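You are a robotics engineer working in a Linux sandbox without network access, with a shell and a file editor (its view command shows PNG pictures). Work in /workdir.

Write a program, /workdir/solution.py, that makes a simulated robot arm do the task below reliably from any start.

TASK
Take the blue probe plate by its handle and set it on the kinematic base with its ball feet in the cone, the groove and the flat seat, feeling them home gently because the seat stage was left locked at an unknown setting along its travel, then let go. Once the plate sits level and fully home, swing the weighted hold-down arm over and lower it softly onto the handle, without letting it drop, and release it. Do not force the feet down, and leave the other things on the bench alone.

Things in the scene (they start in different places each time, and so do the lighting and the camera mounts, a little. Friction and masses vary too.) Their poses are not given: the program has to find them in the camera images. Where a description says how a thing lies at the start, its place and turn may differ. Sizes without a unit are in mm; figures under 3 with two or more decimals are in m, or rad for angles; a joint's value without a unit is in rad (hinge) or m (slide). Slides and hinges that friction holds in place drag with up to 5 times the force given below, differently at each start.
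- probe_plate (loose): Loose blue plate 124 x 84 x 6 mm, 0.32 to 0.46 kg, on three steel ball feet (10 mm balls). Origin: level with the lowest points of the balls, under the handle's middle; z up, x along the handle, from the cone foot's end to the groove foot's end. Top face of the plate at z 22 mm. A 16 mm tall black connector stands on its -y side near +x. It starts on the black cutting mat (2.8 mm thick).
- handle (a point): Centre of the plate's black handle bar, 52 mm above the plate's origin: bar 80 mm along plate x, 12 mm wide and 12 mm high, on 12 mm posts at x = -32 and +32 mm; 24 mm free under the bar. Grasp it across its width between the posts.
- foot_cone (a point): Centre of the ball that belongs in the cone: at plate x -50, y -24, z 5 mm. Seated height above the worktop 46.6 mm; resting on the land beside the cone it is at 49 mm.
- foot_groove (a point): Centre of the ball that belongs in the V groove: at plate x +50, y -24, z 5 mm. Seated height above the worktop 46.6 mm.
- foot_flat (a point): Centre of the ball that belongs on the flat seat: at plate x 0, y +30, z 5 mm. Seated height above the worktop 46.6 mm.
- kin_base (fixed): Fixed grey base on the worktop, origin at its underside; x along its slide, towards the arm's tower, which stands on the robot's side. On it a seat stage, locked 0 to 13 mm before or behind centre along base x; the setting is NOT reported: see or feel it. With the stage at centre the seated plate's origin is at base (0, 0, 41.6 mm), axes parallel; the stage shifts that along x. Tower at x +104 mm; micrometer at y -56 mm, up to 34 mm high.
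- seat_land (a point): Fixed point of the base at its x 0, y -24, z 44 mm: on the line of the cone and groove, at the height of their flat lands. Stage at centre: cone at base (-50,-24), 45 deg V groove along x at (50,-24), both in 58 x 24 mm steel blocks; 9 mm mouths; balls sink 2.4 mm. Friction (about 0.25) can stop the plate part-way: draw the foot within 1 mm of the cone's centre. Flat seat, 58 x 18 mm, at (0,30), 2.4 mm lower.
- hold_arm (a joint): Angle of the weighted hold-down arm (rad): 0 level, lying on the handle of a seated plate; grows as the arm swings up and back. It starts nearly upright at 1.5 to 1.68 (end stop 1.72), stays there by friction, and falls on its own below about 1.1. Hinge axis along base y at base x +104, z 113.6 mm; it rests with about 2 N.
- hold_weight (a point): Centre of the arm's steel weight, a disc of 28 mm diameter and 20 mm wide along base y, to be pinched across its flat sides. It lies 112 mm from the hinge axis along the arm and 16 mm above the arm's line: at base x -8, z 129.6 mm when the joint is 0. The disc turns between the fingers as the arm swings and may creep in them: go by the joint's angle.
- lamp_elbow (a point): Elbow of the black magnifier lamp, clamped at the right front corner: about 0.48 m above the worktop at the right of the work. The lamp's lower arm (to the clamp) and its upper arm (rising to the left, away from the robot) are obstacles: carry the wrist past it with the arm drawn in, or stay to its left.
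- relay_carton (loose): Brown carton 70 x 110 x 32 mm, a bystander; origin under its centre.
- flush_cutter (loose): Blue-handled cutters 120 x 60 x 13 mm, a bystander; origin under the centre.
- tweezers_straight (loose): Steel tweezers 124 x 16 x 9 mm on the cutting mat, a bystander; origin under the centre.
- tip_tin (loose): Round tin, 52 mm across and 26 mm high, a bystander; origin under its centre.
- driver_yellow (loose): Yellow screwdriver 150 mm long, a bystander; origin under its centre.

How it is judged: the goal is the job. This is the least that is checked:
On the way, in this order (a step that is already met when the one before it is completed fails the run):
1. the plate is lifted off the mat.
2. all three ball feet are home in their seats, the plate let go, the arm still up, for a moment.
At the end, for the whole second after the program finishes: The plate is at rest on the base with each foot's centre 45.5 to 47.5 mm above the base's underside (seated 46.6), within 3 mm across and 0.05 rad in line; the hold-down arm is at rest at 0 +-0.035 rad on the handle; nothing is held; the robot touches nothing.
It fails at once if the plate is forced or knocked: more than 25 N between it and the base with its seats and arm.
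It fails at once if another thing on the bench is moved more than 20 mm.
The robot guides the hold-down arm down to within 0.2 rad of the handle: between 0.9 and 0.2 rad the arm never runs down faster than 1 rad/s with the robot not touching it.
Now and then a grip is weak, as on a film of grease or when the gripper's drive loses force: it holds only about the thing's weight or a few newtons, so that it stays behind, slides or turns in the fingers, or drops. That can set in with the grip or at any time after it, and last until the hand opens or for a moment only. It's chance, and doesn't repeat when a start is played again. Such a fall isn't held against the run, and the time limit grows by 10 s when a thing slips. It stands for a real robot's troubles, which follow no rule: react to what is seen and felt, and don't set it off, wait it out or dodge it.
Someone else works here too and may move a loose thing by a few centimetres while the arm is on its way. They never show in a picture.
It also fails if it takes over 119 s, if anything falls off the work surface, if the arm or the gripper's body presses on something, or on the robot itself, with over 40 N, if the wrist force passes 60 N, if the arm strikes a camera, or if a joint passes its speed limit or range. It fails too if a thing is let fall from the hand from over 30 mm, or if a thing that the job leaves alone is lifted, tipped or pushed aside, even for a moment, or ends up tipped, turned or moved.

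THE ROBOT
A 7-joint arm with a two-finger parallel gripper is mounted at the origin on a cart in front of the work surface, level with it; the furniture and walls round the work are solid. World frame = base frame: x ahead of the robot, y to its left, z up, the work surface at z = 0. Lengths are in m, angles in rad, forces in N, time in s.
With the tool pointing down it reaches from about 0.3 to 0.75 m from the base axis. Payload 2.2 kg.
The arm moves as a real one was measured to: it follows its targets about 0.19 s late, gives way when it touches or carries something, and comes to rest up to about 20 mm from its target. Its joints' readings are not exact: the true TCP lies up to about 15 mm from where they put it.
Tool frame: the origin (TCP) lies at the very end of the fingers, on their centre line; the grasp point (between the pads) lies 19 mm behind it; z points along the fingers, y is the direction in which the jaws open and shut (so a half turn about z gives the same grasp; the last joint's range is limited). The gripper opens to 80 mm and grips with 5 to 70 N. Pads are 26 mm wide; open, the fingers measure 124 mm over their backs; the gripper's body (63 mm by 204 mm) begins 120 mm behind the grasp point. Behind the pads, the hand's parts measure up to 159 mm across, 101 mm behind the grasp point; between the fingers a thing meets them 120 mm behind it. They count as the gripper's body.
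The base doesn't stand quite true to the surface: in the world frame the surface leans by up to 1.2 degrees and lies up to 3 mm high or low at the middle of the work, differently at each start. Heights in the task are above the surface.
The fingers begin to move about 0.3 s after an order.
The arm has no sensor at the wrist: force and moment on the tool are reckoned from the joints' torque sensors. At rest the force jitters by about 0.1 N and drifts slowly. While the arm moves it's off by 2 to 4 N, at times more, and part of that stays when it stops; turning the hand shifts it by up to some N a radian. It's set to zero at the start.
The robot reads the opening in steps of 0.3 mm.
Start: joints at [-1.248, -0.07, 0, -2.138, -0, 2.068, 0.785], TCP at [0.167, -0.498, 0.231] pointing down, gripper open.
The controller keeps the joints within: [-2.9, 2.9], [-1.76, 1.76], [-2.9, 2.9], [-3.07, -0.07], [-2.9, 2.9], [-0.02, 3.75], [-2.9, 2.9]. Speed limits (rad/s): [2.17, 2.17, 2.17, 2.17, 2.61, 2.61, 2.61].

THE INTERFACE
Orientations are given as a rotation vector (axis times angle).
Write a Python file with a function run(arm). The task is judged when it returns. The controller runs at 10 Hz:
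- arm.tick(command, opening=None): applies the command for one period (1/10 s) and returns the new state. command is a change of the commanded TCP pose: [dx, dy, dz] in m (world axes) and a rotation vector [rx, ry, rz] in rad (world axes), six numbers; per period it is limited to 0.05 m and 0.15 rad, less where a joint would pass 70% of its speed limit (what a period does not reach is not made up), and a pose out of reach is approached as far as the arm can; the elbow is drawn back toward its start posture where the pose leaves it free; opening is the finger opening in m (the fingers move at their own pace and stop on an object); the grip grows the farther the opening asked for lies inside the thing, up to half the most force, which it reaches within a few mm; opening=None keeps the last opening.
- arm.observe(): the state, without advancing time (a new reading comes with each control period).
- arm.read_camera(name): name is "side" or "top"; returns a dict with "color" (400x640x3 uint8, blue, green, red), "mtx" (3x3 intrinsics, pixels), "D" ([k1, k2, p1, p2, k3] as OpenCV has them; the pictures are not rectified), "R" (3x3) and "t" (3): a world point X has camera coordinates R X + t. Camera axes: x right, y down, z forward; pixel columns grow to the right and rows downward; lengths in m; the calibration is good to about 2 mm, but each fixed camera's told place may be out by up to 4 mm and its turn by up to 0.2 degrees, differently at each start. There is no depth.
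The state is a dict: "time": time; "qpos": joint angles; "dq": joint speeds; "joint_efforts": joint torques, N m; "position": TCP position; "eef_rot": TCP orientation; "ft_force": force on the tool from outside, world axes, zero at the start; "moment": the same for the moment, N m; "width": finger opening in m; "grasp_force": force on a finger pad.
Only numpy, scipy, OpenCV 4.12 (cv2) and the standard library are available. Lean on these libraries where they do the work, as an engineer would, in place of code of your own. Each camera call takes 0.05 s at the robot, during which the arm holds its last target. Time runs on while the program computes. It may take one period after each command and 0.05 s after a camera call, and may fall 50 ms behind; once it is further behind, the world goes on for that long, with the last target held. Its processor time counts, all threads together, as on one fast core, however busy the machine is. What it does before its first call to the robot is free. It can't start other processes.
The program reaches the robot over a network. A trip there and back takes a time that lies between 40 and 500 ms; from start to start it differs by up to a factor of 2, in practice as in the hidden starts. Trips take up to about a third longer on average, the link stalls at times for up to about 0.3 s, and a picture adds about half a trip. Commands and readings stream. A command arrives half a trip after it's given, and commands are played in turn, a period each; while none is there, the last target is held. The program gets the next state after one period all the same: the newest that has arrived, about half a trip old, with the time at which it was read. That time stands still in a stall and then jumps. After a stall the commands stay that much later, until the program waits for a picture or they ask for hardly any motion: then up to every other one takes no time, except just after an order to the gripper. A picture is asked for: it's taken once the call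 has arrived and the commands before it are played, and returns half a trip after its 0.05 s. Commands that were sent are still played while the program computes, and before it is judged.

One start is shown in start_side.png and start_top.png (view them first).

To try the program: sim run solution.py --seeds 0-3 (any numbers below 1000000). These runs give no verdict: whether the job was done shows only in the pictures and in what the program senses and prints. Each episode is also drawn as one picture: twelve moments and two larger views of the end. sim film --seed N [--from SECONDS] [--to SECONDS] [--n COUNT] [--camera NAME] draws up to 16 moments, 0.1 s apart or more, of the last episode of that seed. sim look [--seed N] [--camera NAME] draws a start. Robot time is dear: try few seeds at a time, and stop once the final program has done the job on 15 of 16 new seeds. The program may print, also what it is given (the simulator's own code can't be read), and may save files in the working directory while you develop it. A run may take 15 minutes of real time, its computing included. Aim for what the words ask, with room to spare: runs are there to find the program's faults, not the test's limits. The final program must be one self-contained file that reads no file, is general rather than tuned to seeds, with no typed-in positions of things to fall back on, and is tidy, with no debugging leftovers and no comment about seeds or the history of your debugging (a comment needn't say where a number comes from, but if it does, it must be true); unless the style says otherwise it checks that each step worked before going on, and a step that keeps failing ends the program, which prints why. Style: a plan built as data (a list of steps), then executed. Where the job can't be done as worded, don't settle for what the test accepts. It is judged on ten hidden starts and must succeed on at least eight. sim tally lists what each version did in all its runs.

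View /workdir/start_side.png

View /workdir/start_top.png

```bash
cd /workdir; ls -la; sim --help; sim run --help; sim look --help; sim film --help; nproc; python3 -V
```

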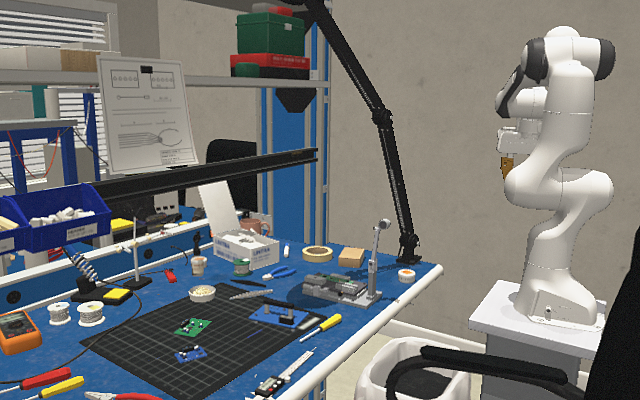

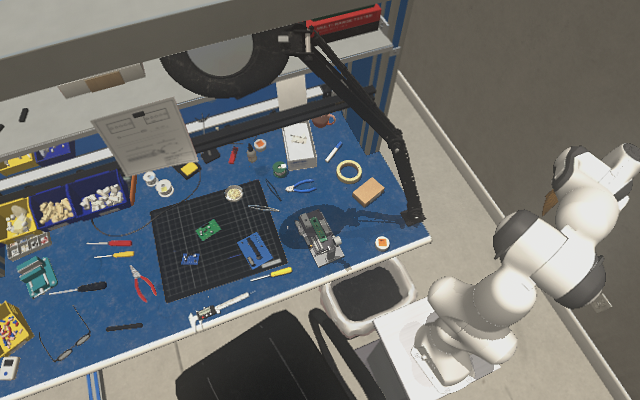

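```text
total 816
drwxr-xr-x  3 agent agent   4096 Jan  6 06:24 .
drwxr-xr-x 23 root  root    4096 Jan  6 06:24 ..
drwxr-xr-x  2 agent agent   4096 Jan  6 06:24 pics
-rw-r--r--  1 agent agent 446959 Jan  1  1970 start_side.png
-rw-r--r--  1 agent agent 369692 Jan  1  1970 start_top.png
usage: sim [-h] {run,look,film,tally} ...

positional arguments:
  {run,look,film,tally}

options:
  -h, --help            show this help message and exit
usage: sim run [-h] [--seeds SEEDS] [--film] program

positional arguments:
  program

options:
  -h, --help     show this help message and exit
  --seeds SEEDS
  --film
usage: sim look [-h] [--seed SEED] [--camera CAMERA]

options:
  -h, --help       show this help message and exit
  --seed SEED
  --camera CAMERA
usage: sim film [-h] [--seed SEED] [--from START] [--to STOP] [--n N]
                [--camera CAMERA]

options:
  -h, --help       show this help message and exit
  --seed SEED
  --from START
  --to STOP
  --n N
  --camera CAMERA
4
Python 3.13.15
```

```bash
cd /workdir; mkdir -p data; cat > grab.py <<'E'
import numpy as np, pickle, time, os, glob
def run(arm):
    s=arm.observe()
    d={'s':s}
    for k in range(2):
        for n in('side','top'):
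            d[n+str(k)]=arm.read_camera(n); print(arm.observe()['time'])
    print(s); 
    for n in('side','top'):
        print({k:v for k,v in d[n+'0'].items() if k!='color'})
    print(os.getcwd())
    i=len(glob.glob('/workdir/data/g*.pkl'))
    pickle.dump(d,open('/workdir/data/g%d_%d.pkl'%(i,os.getpid()),'wb'))
E
time sim run grab.py --seeds 0-1; ls data pics; sim look --seed 2; ls pics; sim tally
```

```text
seed 0: ran (2.51 s)
  peaks (forces smoothed over 0.04 s; joint_speed as a share of its limit): {'wrist_N': 0.09, 'joint_speed': 0.0}
  printed:
    0.2167
    0.5167
    0.825
    1.125
    {'time': 0.0, 'qpos': array([-1.24800114e+00, -6.47892245e-02,  2.26425307e-06, -2.14101829e+00,
           -8.83783420e-08,  2.06753449e+00,  7.85002116e-01]), 'dq': array([-1.89393309e-03, -1.00752326e-03, -1.61904659e-03,  8.19653742e-05,
            7.96516522e-04,  2.59741305e-03,  1.38644330e-04]), 'joint_efforts': array([ -0.16063943, -28.76666174,  -0.1246316 ,  23.60274176,
             0.55610246,   2.66537131,   0.07545296]), 'position': array([ 0.16593217, -0.49606492,  0.22688221]), 'eef_rot': array([-2.54541333,  1.83261034,  0.01106594]), 'ft_force': array([0., 0., 0.]), 'moment': array([-0.00247151, -0.00159866, -0.00371754]), 'grasp_force': 0.0, 'width': 0.08062}
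    {'mtx': array([[485.55589718,   0.        , 321.71496078],
           [  0.        , 485.55589718, 198.298258  ],
           [  0.        ,   0.        ,   1.        ]]), 'D': array([-0.04982531,  0.        ,  0.        ,  0.        ,  0.        ]), 'R': array([[-0.85598739, -0.51655423, -0.02138485],
           [-0.09527858,  0.19827209, -0.97550509],
           [ 0.5081413 , -0.83298254, -0.21893496]]), 't': array([0.56373596, 0.28842503, 1.28190798])}
    {'mtx': array([[407.16859418,   0.        , 313.59693959],
           [  0.        , 407.16859418, 191.61761427],
           [  0.        ,   0.        ,   1.        ]]), 'D': array([-0.05611391,  0.        ,  0.        ,  0.        ,  0.        ]), 'R': array([[-0.41071281, -0.91174349, -0.00622839],
           [-0.76631   ,  0.34888483, -0.53948898],
           [ 0.49404855, -0.21680216, -0.84196963]]), 't': array([0.42635594, 0.50335444, 1.32414491])}
    /workdir
seed 1: ran (2.65 s)
  peaks (forces smoothed over 0.04 s; joint_speed as a share of its limit): {'wrist_N': 0.08, 'joint_speed': 0.0}
  printed:
    0.2417
    0.5833
    0.9167
    1.2583
    {'time': 0.0, 'qpos': array([-1.24799979e+00, -6.48083473e-02,  1.86358105e-07, -2.14102891e+00,
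            2.51846076e-07,  2.06753109e+00,  7.84999323e-01]), 'dq': array([-0.00140322, -0.00072623,  0.00231366,  0.00123907,  0.00115653,
            0.00132291,  0.00097054]), 'joint_efforts': array([  0.39712613, -28.85696433,   0.48424096,  23.64163144,
             0.63279697,   2.67810064,   0.07303131]), 'position': array([ 0.16593076, -0.49606163,  0.22688703]), 'eef_rot': array([-2.54541722,  1.83260947,  0.01105903]), 'ft_force': array([0., 0., 0.]), 'moment': array([ 0.0036685 , -0.00839337,  0.00248326]), 'grasp_force': 0.0, 'width': 0.08062}
    {'mtx': array([[485.55589718,   0.        , 321.71496078],
           [  0.        , 485.55589718, 198.298258  ],
           [  0.        ,   0.        ,   1.        ]]), 'D': array([-0.04982531,  0.        ,  0.        ,  0.        ,  0.        ]), 'R': array([[-0.86471487, -0.50221785,  0.00673899],
           [-0.12634003,  0.20450631, -0.97067779],
           [ 0.48611355, -0.84021093, -0.24028986]]), 't': array([0.55707735, 0.29103087, 1.30172924])}
    {'mtx': array([[407.16859418,   0.        , 313.59693959],
           [  0.        , 407.16859418, 191.61761427],
           [  0.        ,   0.        ,   1.        ]]), 'D': array([-0.05611391,  0.        ,  0.        ,  0.        ,  0.        ]), 'R': array([[-0.45911344, -0.88837275, -0.00295087],
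           [-0.76004313,  0.39450774, -0.51642819],
           [ 0.45994487, -0.23485634, -0.85632541]]), 't': array([0.42183695, 0.46607036, 1.34050291])}
    /workdir
2 run
data:
g0_860.pkl
g1_861.pkl

pics:
picture: /workdir/pics/look_1.png
look_1.png
version 1, grab.py: 2 runs, on seeds 0-1; peak wrist force 0 N, highest fall 0 mm, largest shift of a thing to be left alone 0 mm
The program as it stands hasn't run.

real	0m6.598s
user	0m0.018s
sys	0m0.004s
```

```bash
cd /workdir; cat > crop.py <<'E'
import pickle,glob,cv2,numpy as np
fs=sorted(glob.glob('data/g*.pkl'))
rows=[]
for f in fs[:2]:
    d=pickle.load(open(f,'rb'))
    r=[]
    for n in('side','top'):
        c=d[n+'0']
        p=cv2.projectPoints(np.array([[.47,.0,.04]]),cv2.Rodrigues(c['R'])[0],c['t'],c['mtx'],c['D'])[0].ravel().astype(int)
        print(p, -c['R'].T@c['t'], np.abs(c['color'].astype(int)-d[n+'1']['color']).mean())
        r.append(cv2.resize(c['color'][p[1]-60:p[1]+50,p[0]-85:p[0]+75],None,fx=6,fy=6,interpolation=cv2.INTER_CUBIC))
    rows.append(np.hstack(r))
cv2.imwrite('v.png',np.vstack(rows))
E
python3 crop.py
```

View /workdir/v.png

View /workdir/pics/look_1.png

```text
[373 263] [-0.14135879  1.30182052  0.57406996] 1.7969596354166666
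[375 224] [-0.09335649  0.50019199  1.38909947] 0.58551171875
[369 259] [-0.1143063   1.31398367  0.5915354 ] 1.7469635416666667
[368 215] [-0.06865285  0.50570568  1.38984337] 0.5772903645833334
```

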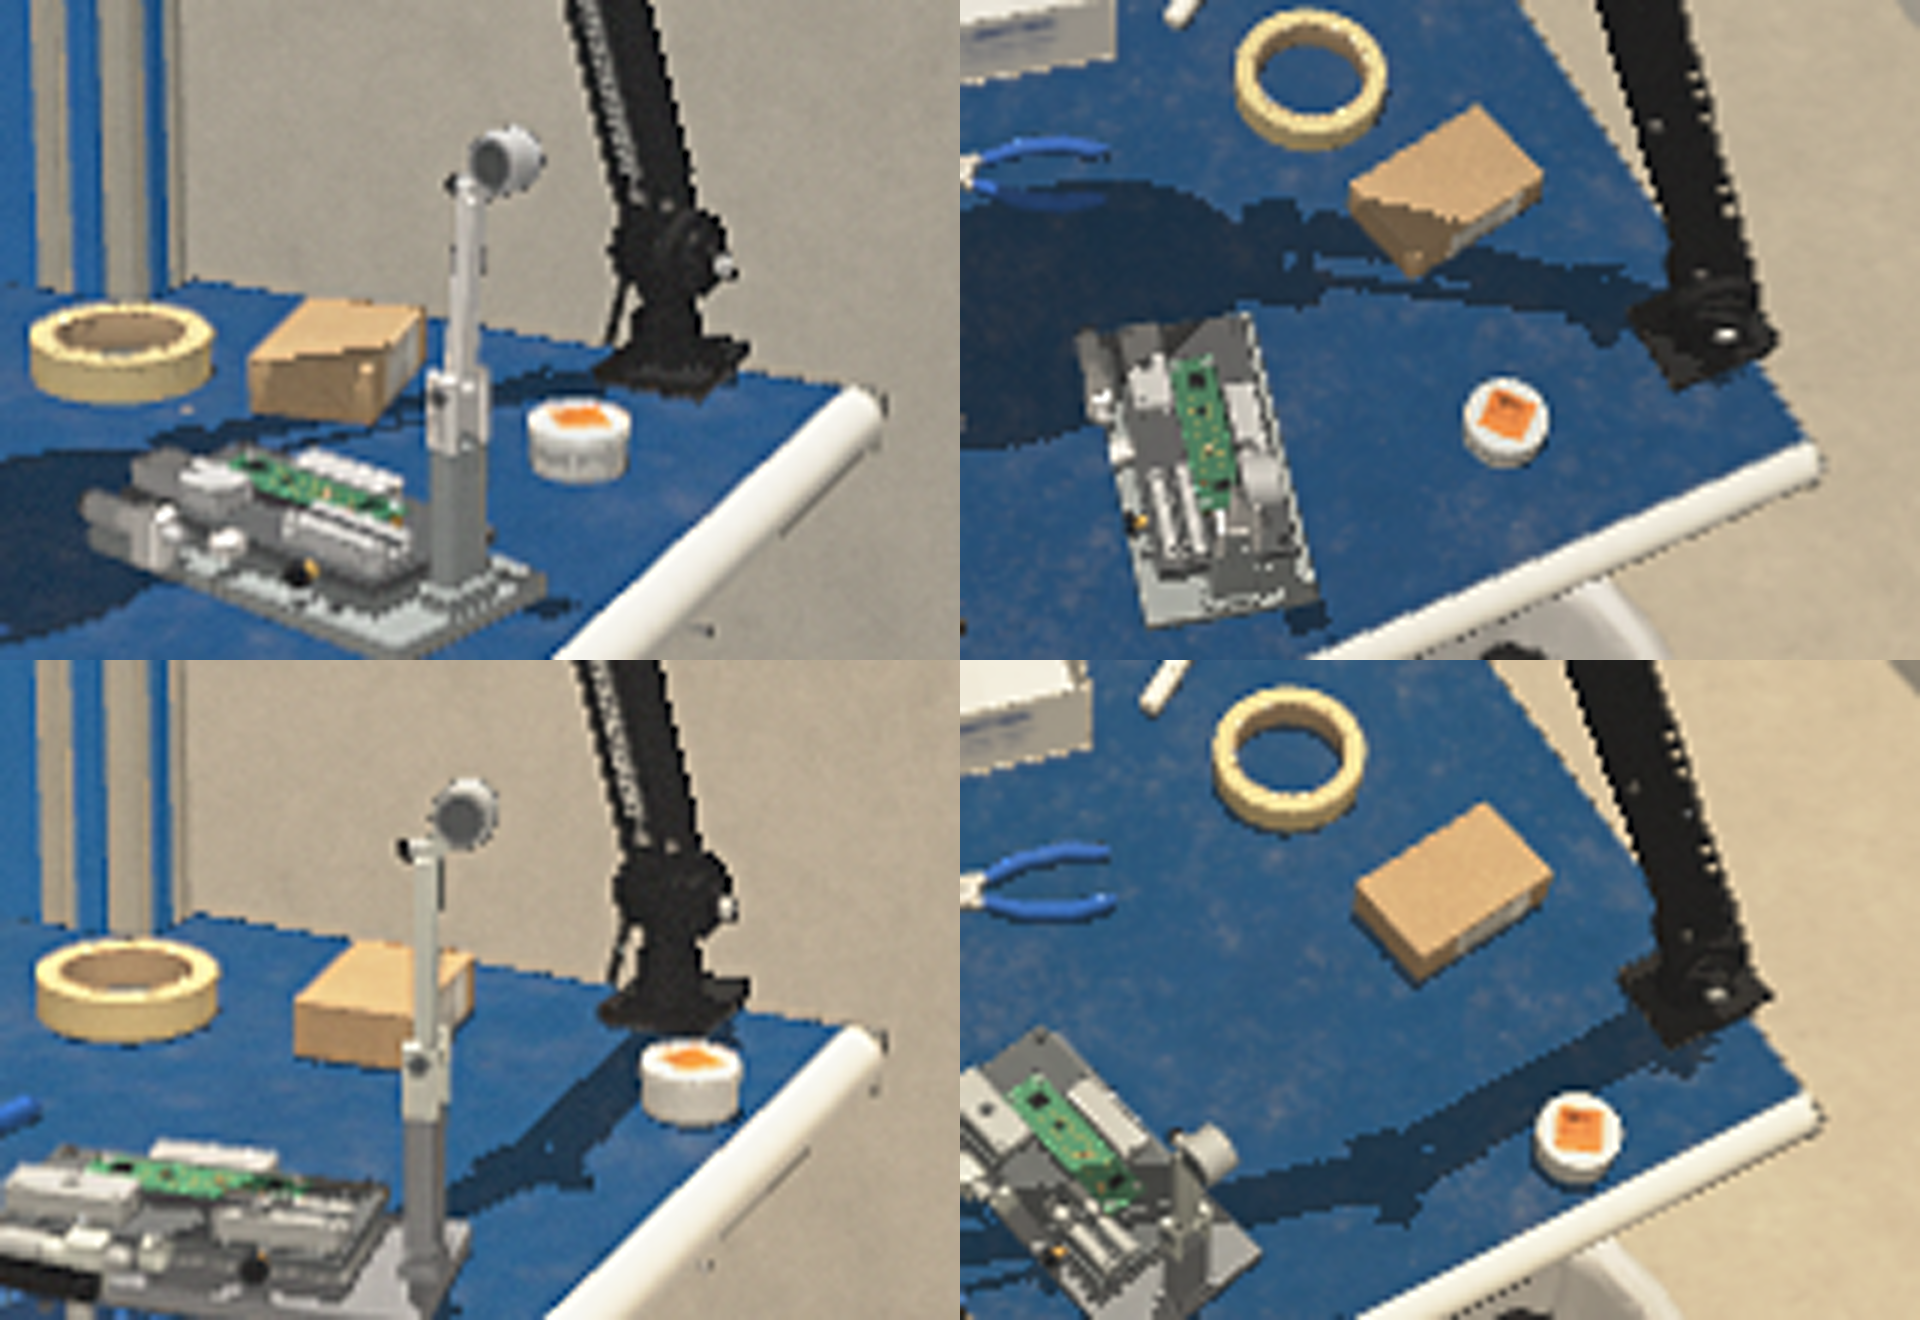

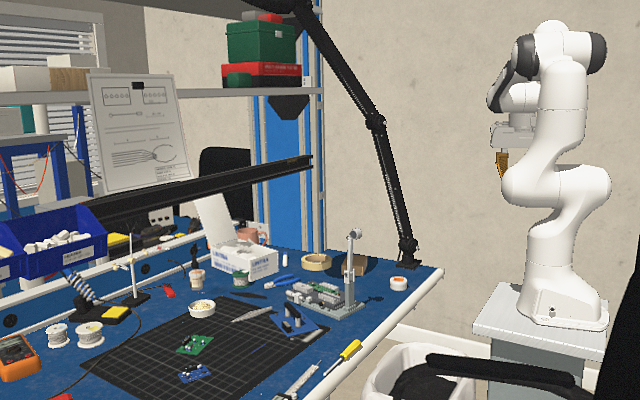

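```bash
cd /workdir; rm data/*; cat > grab.py <<'E'
import numpy as np, pickle, time, os, glob
def run(arm):
    d={'s':arm.observe()}
    for n in('side','top'):
        d[n]=arm.read_camera(n)
    k='%.5f'%d['top']['t'][0]
    print(k)
    pickle.dump(d,open('/workdir/data/g_%s.pkl'%k,'wb'))
E
sim run grab.py --seeds 0-19 > g.log; python3 - <<'E'
import re,os
t=open('/workdir/g.log').read()
for s,k in re.findall(r'seed (\d+):.*?printed:\s+(\S+)',t,flags=re.S):
    os.rename(f'/workdir/data/g_{k}.pkl',f'/workdir/data/s{int(s):03d}.pkl')
E
ls data; cat > crop.py <<'E'
import pickle,glob,cv2,numpy as np
fs=sorted(glob.glob('data/s*.pkl'))
for n in('side','top'):
    r=[]
    for f in fs:
        d=pickle.load(open(f,'rb'))
        c=d[n]
        p=cv2.projectPoints(np.array([[.48,.22,.05]]),cv2.Rodrigues(c['R'])[0],c['t'],c['mtx'],c['D'])[0].ravel().astype(int)
        r.append(cv2.resize(c['color'][p[1]-65:p[1]+55,p[0]-80:p[0]+80],None,fx=3,fy=3,interpolation=cv2.INTER_CUBIC))
    cv2.imwrite(f'v_{n}.png',np.vstack([np.hstack(r[i:i+4]) for i in range(0,20,4)]))
E
python3 crop.py
```

View /workdir/v_top.png

View /workdir/v_side.png

```text
s000.pkl
s001.pkl
s002.pkl
s003.pkl
s004.pkl
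s005.pkl
s006.pkl
s007.pkl
s008.pkl
s009.pkl
s010.pkl
s011.pkl
s012.pkl
s013.pkl
s014.pkl
s015.pkl
s016.pkl
s017.pkl
s018.pkl
s019.pkl
```

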